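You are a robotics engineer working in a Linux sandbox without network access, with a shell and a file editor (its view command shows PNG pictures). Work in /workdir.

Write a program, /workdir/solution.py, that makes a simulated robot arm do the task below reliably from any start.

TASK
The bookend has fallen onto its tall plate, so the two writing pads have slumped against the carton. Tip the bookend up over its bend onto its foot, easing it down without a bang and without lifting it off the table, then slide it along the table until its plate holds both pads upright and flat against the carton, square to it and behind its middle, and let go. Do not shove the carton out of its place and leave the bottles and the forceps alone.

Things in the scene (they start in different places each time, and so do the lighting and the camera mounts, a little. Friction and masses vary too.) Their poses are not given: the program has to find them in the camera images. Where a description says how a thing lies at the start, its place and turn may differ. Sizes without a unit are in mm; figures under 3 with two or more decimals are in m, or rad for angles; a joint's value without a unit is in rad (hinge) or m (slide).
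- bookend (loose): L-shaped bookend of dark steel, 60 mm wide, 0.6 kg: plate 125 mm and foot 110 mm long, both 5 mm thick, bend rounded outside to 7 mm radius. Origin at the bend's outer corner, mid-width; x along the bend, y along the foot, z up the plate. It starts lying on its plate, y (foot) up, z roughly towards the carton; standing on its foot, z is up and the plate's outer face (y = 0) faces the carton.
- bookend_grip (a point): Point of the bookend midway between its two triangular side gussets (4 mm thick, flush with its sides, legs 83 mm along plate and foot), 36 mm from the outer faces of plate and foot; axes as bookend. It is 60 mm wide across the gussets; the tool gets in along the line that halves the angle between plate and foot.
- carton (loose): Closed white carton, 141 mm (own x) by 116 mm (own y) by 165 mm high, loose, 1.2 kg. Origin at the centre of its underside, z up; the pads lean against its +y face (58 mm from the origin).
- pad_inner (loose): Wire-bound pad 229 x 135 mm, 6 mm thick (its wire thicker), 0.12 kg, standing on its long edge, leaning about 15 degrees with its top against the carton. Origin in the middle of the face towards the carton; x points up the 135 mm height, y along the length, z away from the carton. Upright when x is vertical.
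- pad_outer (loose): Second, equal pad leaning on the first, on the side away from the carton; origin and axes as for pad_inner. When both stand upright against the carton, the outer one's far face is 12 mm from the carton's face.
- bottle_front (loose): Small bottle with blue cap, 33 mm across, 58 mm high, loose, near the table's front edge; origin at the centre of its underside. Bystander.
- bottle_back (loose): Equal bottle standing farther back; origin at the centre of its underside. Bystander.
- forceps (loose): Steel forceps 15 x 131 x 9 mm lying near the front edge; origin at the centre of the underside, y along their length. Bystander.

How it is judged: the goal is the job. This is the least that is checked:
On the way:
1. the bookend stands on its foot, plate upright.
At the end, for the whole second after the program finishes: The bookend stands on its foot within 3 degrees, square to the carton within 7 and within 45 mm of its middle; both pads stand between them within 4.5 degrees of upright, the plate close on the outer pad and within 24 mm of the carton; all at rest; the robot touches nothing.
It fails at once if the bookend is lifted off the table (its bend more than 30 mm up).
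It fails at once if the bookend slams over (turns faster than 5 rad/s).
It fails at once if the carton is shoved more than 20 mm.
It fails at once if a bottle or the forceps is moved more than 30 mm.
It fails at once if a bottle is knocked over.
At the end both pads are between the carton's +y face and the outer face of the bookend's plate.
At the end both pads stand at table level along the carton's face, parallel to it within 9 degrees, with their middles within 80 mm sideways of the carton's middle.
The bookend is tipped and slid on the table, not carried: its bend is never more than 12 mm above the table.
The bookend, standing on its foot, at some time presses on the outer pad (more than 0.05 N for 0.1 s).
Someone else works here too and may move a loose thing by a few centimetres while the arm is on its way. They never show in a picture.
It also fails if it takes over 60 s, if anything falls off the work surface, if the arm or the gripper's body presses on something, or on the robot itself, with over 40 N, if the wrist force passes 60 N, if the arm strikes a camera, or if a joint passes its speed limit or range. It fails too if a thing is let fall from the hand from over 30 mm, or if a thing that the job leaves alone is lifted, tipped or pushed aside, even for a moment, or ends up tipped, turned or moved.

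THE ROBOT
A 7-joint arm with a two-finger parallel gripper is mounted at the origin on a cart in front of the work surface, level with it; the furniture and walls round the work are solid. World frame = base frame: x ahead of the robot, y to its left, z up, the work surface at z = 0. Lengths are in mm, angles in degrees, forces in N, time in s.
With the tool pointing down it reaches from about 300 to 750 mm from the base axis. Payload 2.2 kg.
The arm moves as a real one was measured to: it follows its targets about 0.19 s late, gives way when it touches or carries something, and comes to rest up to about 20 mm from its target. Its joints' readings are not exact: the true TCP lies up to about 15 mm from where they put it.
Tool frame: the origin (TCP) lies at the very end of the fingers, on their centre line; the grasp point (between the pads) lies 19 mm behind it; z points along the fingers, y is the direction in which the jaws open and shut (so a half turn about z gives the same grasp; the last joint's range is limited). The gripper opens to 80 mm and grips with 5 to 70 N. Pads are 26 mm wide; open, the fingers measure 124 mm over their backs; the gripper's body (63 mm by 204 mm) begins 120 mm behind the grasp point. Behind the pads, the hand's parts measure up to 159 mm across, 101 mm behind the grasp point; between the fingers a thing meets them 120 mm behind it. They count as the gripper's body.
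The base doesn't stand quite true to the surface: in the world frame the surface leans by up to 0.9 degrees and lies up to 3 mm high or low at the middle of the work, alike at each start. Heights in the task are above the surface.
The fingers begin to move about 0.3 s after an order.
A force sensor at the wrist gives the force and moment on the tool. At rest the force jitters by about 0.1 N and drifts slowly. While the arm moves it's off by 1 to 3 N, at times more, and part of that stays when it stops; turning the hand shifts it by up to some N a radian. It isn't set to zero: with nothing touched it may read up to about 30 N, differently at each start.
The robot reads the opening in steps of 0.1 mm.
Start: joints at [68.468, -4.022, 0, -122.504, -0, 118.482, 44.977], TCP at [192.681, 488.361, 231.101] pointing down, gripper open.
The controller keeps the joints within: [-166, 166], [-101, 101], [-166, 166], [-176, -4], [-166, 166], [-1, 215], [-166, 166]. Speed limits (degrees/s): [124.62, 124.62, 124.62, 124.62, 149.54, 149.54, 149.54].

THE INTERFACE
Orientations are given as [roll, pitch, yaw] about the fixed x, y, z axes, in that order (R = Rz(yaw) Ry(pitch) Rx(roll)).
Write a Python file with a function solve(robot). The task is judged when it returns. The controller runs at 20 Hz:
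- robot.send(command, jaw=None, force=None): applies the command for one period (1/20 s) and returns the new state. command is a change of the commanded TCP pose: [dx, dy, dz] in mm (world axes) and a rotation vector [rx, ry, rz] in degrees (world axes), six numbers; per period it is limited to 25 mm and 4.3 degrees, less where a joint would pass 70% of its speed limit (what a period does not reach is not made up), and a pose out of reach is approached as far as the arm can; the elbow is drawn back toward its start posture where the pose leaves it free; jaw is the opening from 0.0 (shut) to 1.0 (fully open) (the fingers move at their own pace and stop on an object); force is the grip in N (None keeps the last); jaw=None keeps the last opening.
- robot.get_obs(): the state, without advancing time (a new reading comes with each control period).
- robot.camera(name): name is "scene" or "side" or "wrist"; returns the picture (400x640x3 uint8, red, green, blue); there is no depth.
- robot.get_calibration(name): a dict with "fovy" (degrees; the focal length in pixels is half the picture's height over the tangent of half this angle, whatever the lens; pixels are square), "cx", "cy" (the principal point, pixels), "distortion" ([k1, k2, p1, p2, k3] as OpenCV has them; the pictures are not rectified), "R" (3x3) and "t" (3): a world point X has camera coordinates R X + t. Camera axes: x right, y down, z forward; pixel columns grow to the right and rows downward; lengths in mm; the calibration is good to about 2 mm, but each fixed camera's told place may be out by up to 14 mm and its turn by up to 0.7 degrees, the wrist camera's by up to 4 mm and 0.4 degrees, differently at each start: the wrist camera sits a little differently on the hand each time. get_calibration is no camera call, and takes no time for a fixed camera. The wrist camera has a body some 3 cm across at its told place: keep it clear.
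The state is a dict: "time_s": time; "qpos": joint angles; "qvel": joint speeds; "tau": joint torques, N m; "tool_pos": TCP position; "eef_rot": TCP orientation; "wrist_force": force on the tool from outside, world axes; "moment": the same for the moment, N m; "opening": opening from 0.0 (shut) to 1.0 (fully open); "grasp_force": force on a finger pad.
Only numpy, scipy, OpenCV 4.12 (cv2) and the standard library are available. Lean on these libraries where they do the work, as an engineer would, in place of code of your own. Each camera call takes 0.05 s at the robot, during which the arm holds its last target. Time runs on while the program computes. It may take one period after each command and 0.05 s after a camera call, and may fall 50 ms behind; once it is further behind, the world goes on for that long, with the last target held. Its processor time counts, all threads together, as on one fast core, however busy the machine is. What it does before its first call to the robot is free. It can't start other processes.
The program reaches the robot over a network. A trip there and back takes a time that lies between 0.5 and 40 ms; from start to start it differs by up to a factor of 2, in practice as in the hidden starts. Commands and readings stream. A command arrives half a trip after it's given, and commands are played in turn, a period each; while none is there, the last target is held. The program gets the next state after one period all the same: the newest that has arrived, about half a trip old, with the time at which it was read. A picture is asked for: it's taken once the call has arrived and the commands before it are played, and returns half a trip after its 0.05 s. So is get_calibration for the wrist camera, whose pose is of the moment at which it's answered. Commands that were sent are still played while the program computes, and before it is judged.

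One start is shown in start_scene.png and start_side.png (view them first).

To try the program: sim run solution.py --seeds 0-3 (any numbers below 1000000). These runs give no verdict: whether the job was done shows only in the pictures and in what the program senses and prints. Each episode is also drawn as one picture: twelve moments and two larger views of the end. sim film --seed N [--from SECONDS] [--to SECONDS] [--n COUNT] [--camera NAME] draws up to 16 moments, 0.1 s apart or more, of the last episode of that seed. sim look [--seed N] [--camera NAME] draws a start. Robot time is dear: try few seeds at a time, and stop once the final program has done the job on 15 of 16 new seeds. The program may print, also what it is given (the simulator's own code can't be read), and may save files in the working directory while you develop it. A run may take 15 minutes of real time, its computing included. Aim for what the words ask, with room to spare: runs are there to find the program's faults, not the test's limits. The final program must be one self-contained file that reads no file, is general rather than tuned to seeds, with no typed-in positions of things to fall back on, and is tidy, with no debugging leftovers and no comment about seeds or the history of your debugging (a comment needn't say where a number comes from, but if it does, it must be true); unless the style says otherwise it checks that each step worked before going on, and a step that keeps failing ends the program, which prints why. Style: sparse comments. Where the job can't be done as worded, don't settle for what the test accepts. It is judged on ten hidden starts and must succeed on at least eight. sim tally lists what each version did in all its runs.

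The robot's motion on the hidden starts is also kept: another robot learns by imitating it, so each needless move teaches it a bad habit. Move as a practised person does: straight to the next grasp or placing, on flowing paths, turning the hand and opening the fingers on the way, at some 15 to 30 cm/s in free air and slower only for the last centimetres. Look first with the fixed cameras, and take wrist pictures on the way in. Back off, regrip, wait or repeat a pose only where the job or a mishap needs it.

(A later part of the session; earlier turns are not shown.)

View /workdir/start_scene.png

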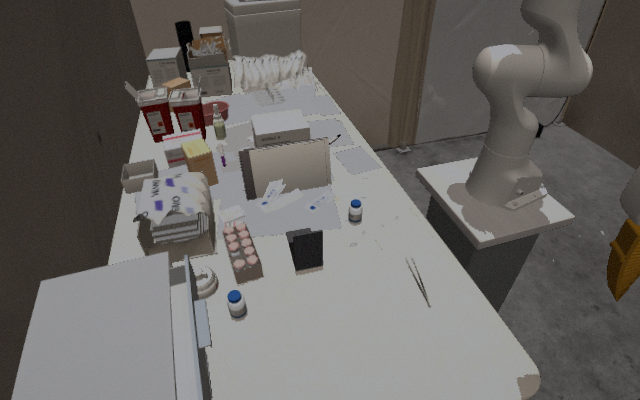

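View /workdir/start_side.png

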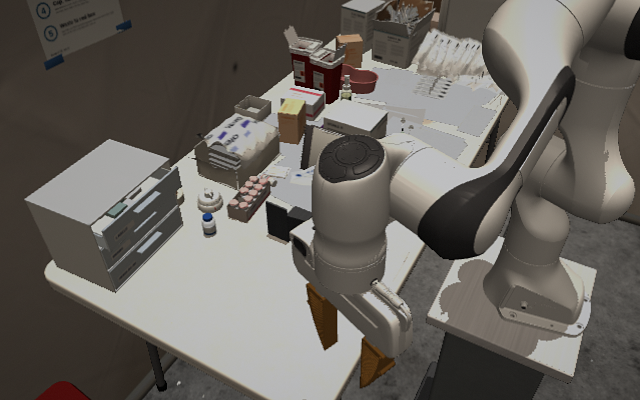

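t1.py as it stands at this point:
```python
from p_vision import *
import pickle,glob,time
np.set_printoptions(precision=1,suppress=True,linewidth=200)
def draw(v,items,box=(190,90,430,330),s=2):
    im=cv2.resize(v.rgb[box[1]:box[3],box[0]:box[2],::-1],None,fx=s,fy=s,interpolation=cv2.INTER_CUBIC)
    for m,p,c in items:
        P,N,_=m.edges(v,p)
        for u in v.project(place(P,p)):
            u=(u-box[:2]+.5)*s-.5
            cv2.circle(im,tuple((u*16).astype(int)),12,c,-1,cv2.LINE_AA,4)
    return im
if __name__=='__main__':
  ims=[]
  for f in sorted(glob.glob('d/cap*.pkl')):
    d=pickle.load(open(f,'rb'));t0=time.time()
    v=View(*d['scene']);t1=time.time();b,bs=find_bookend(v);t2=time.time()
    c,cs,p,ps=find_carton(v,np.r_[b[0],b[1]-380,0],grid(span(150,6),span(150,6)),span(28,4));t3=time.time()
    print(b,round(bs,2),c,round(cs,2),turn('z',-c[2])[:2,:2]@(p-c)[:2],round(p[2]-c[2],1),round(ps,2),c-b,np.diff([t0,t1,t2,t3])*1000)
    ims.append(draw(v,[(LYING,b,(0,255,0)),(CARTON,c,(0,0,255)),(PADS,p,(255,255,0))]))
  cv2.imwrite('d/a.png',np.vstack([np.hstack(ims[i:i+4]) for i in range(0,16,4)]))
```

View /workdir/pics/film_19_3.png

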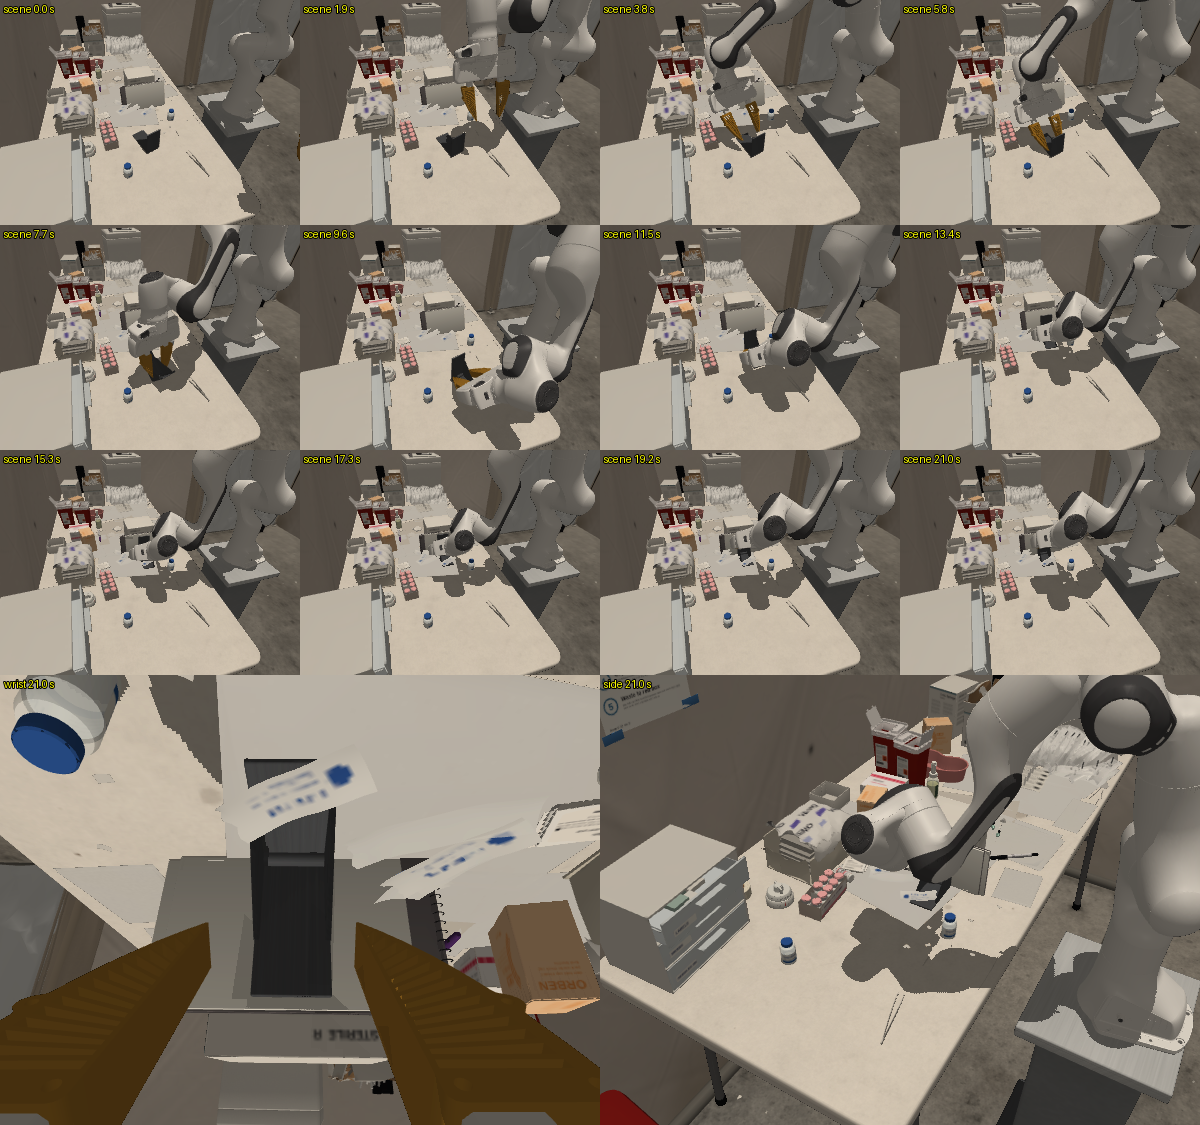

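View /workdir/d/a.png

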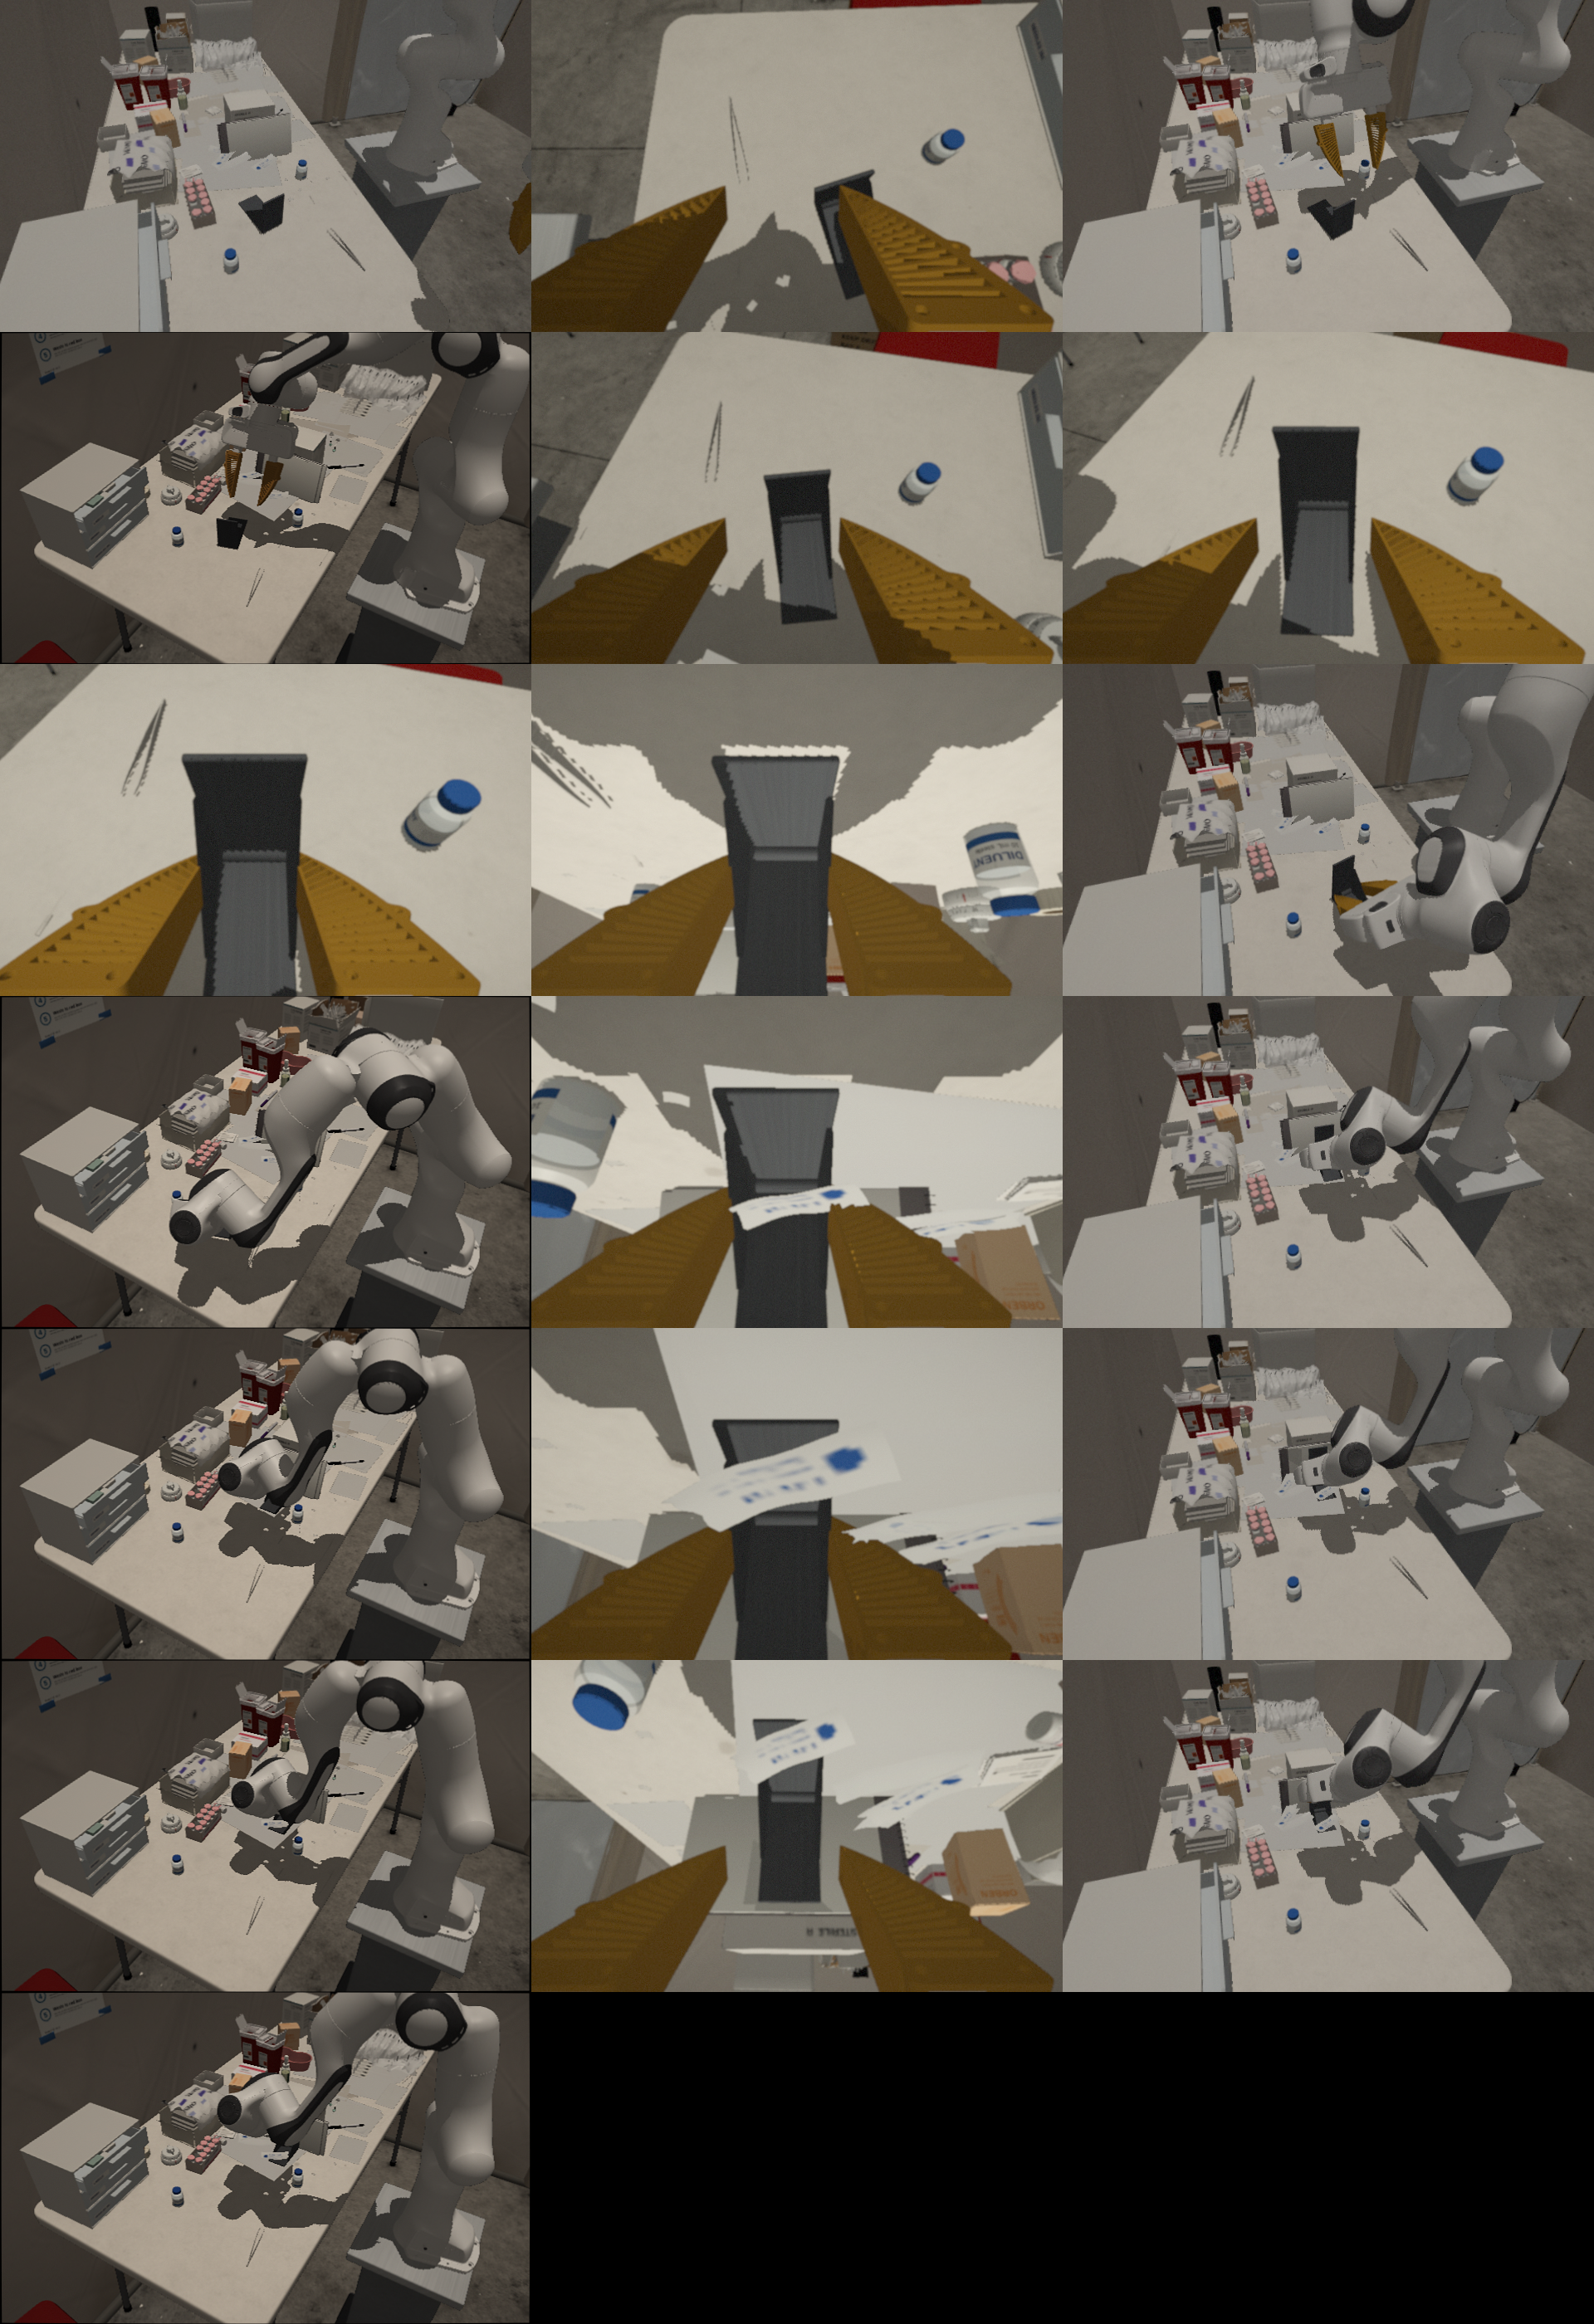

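```bash
cd /workdir; cat > t4.py <<'E'
from t1 import *
np.set_printoptions(precision=2)
L,P=pickle.load(open('d/run47124.pkl','rb'))
def skew(v): return np.array([[0,-v[2],v[1]],[v[2],0,-v[0]],[-v[1],v[0],0]])
def fit(Rs,W):
    A=np.vstack([np.hstack([skew([0,0,1])@R,np.eye(3)]) for R in Rs]);x=np.linalg.lstsq(A,W[:,3:].ravel(),rcond=None)[0]
    print(x,(A@x-W[:,3:].ravel()).reshape(-1,3).std(0));return x
for f in ['d/ex_538.pkl','d/ex_525.pkl']:
    log,_=pickle.load(open(f,'rb'))
    Rs=[Rotation.from_euler('xyz',l[2]['eef_rot'],degrees=True).as_matrix() for l in log];W=np.array([np.r_[l[2]['wrist_force'],l[2]['moment']] for l in log]);fit(Rs,W)
I=[l for l in L if l['ph']=='in'];fit([l['mR'] for l in I],np.array([l['w'] for l in I]))
F=I+L[-25:];x=fit([l['mR'] for l in F],np.array([l['w'] for l in F]))
z=np.mean([l['w'] for l in I[-8:]],0)
for l in L[100::5]:
    m=l['w'][3:]-skew([0,0,1])@l['mR']@x[:3]-x[3:];f=l['w'][:3]-z[:3]
    print(round(l['t'],2),l['ph'],f,m,[round(float((m+np.cross(-d*l['mR'][:,2],f))@l['mR'][:,1]),2) for d in (.15,.186,.205)])
E
python3 t4.py
cat > t5.py <<'E'
from t1 import *
for f in sorted(glob.glob('d/cap*.pkl')):
    d=pickle.load(open(f,'rb'));v=View(*d['scene']);b,_=find_bookend(v)
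    n,l,st,ce=cv2.connectedComponentsWithStats(cv2.inRange(v.hsv,(100,100,35),(120,255,255)))
    print(b,[(v.at_height(c,54)[:2].round().tolist(),int(s[4]*(np.linalg.norm(v.at_height(c,54)-v.centre)/v.K[0,0])**2)) for s,c in zip(st[1:],ce[1:]) if s[4]>8])
E
python3 t5.py
```

```text
[ 0.12  0.26  2.    0.04 -0.35 -0.03] [0.06 0.05 0.06]
[ 0.28  0.25  1.83  0.03 -0.25 -0.11] [0.06 0.05 0.03]
[-0.29 -0.6   2.71 -0.05  0.6  -0.08] [0.05 0.04 0.02]
[-0.03  0.08  1.99 -0.06 -0.15 -0.05] [0.05 0.05 0.05]
5.69 close [ 0.06 -0.31 -0.02] [ 0.01  0.03 -0.05] [0.06, 0.07, 0.07]
5.94 close [-0.01 -0.35  0.01] [-0.02  0.08 -0.  ] [0.04, 0.05, 0.06]
6.19 close [ 0.15 -0.35  0.24] [-0.04  0.07  0.01] [0.01, 0.01, 0.01]
6.51 tip [ 0.08 -0.25  0.75] [ 0.3   0.04 -0.05] [0.25, 0.24, 0.24]
6.76 tip [0.5  1.17 0.75] [ 0.57  0.01 -0.07] [0.36, 0.32, 0.3]
7.01 tip [1.04 0.42 1.57] [ 0.8  -0.04 -0.11] [0.61, 0.58, 0.56]
7.26 tip [1.21 0.15 1.65] [ 0.61 -0.35 -0.2 ] [0.39, 0.37, 0.36]
7.51 tip [2.4  0.6  1.97] [ 0.6  -0.54 -0.15] [0.35, 0.34, 0.33]
7.76 tip [0.67 0.46 2.24] [ 0.44 -0.57 -0.03] [0.18, 0.17, 0.16]
8.01 tip [1.33 0.02 0.1 ] [ 0.17 -0.59  0.07] [0.03, 0.04, 0.05]
8.26 tip [-0.74  0.92  0.22] [ 0.15 -0.44  0.11] [-0.15, -0.19, -0.21]
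8.51 tip [0.43 0.55 1.4 ] [ 0.17 -0.21  0.07] [0.13, 0.15, 0.15]
8.76 tip [-1.38  1.03  2.  ] [-0.17 -0.04 -0.11] [-0.17, -0.17, -0.17]
9.01 tip [-1.09  0.17  2.56] [-0.52 -0.11 -0.21] [-0.31, -0.26, -0.23]
9.26 tip [-2.54 -0.69  4.77] [-0.82 -0.1  -0.37] [-0.29, -0.16, -0.09]
9.51 tip [-0.88 -1.03  3.39] [-0.27 -0.06 -0.17] [0.18, 0.29, 0.35]
9.76 tip [-0.79 -1.13  2.29] [-0.1  -0.05 -0.1 ] [0.24, 0.32, 0.36]
10.2 slide [-1.22 -0.73  1.47] [ 0.15  0.06 -0.1 ] [0.36, 0.41, 0.43]
10.45 slide [-1.28  1.57  1.43] [ 0.53 -0.06  0.11] [0.47, 0.46, 0.46]
10.7 slide [0.43 2.02 3.11] [ 0.27 -0.31  0.23] [0.36, 0.4, 0.43]
10.95 slide [0.49 2.16 2.32] [ 0.14 -0.41  0.24] [0.12, 0.14, 0.15]
11.2 slide [0.63 2.68 2.58] [-0.03 -0.41  0.23] [-0.06, -0.04, -0.03]
11.45 slide [-0.88  1.22  2.02] [-0.   -0.37  0.21] [0.04, 0.07, 0.08]
11.7 slide [0.06 1.29 2.04] [-0.03 -0.33  0.19] [0.04, 0.07, 0.09]
11.95 slide [1.07 1.89 1.11] [-0.08 -0.29  0.16] [-0.15, -0.16, -0.17]
12.2 slide [-0.38  0.67  2.24] [-0.18 -0.29  0.15] [-0.01, 0.04, 0.06]
12.45 slide [0.47 0.82 1.51] [-0.17 -0.25  0.12] [-0.08, -0.06, -0.04]
12.7 slide [-0.22  1.07  1.24] [-0.04 -0.19  0.07] [-0.0, 0.0, 0.01]
13.14 push [-1.08  1.39  2.69] [-0.33 -0.04 -0.11] [-0.16, -0.12, -0.1]
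13.39 push [-0.13  1.26  1.77] [-0.02 -0.22  0.09] [0.06, 0.08, 0.09]
13.64 push [0.23 1.3  2.12] [-0.   -0.21  0.07] [0.11, 0.14, 0.16]
13.89 push [-0.34  0.98  2.04] [-0.01 -0.2   0.08] [0.13, 0.16, 0.18]
14.14 push [-0.73  2.4   2.26] [ 0.09 -0.21  0.1 ] [0.11, 0.11, 0.12]
14.39 push [-0.06  2.12  2.41] [ 0.08 -0.27  0.16] [0.15, 0.16, 0.17]
14.64 push [-0.04  1.75  2.04] [ 0.05 -0.29  0.18] [0.11, 0.12, 0.13]
14.89 push [0.06 2.   2.4 ] [ 0.05 -0.31  0.18] [0.12, 0.14, 0.15]
15.14 push [0.4  2.27 2.64] [ 0.03 -0.3   0.17] [0.11, 0.13, 0.14]
15.39 push [0.62 2.33 2.17] [ 0.02 -0.29  0.17] [0.04, 0.05, 0.05]
15.64 push [0.47 2.64 2.78] [ 0.04 -0.25  0.13] [0.1, 0.11, 0.12]
15.89 push [-0.61  5.    3.33] [ 0.29 -0.11 -0.04] [0.18, 0.15, 0.14]
16.14 push [-1.16  6.21  3.08] [ 0.54 -0.09  0.12] [0.28, 0.22, 0.19]
16.39 push [-0.49  6.18  3.02] [ 0.66 -0.22  0.16] [0.39, 0.33, 0.3]
16.83 out [-0.43  6.43  3.17] [ 0.51 -0.23  0.15] [0.24, 0.17, 0.14]
17.08 out [-0.41  6.86  3.97] [ 0.56 -0.14 -0.01] [0.34, 0.29, 0.26]
17.33 out [ 0.01 -1.15 -0.58] [-0.04 -0.04  0.07] [0.0, 0.01, 0.02]
17.58 out [ 0.   -0.13 -0.42] [ 0.02 -0.06  0.08] [-0.02, -0.03, -0.03]
17.83 out [ 0.07 -0.12 -0.14] [ 0.01 -0.06  0.08] [0.0, 0.0, 0.0]
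18.08 out [-0.12 -0.46 -0.35] [ 0.02 -0.06  0.09] [0.02, 0.02, 0.02]
18.33 out [-0.08  0.73  0.15] [ 0.04 -0.06  0.08] [-0.02, -0.03, -0.03]
18.58 out [ 0.52 -0.39 -0.71] [ 0.01 -0.07  0.09] [-0.04, -0.05, -0.05]
18.83 out [ 0.1  -0.86  0.15] [ 0.02 -0.06  0.08] [0.12, 0.14, 0.15]
19.08 out [ 0.1  -0.27 -0.34] [ 0.   -0.06  0.09] [-0.01, -0.02, -0.02]
19.33 out [-0.01 -0.35  0.02] [-0.01 -0.06  0.08] [0.03, 0.04, 0.04]
[523.8 191.7  -3. ] [([425.0, 32.0], 340), ([670.0, 212.0], 416)]
[524.7 175.3  16.4] [([384.0, 3.0], 327), ([513.0, -8.0], 56), ([641.0, 254.0], 467)]
[519.  195.    3.7] [([400.0, 76.0], 330), ([698.0, 203.0], 443)]
[537.1 120.8 -13.6] [([362.0, 12.0], 273), ([647.0, 162.0], 319)]
[498.8 145.8  -2.8] [([509.0, -9.0], 51), ([409.0, 35.0], 359), ([704.0, 251.0], 511)]
[487.2 198.1   9.5] [([398.0, 76.0], 367), ([688.0, 231.0], 483), ([687.0, 277.0], 42)]
[489.1 159.6  -4.3] [([376.0, -6.0], 343), ([501.0, -10.0], 50), ([707.0, 235.0], 513)]
[528.5 137.6  11.1] [([355.0, -38.0], 359), ([647.0, 198.0], 438)]
[524.2 205.6  12.4] [([400.0, -20.0], 348), ([503.0, 1.0], 47), ([656.0, 249.0], 466)]
[500.7 168.    0.3] [([360.0, 45.0], 269), ([672.0, 188.0], 346)]
[513.1 178.7  -5.3] [([1607.0, -1208.0], 1012), ([407.0, 19.0], 285), ([713.0, 205.0], 417)]
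[527.  191.4  16.7] [([365.0, 58.0], 218), ([696.0, 205.0], 246)]
[499.8 200.1  11.4] [([364.0, -13.0], 301), ([718.0, 201.0], 436)]
[535.1 194.3  -0.1] [([408.0, 56.0], 195), ([654.0, 199.0], 251)]
[526.2 193.   13.8] [([1739.0, -1412.0], 771), ([412.0, -26.0], 359), ([517.0, -21.0], 52), ([661.0, 190.0], 434)]
[513.7 135.4  -3.5] [([1739.0, -1307.0], 3550), ([378.0, 6.0], 258), ([665.0, 175.0], 327)]
```

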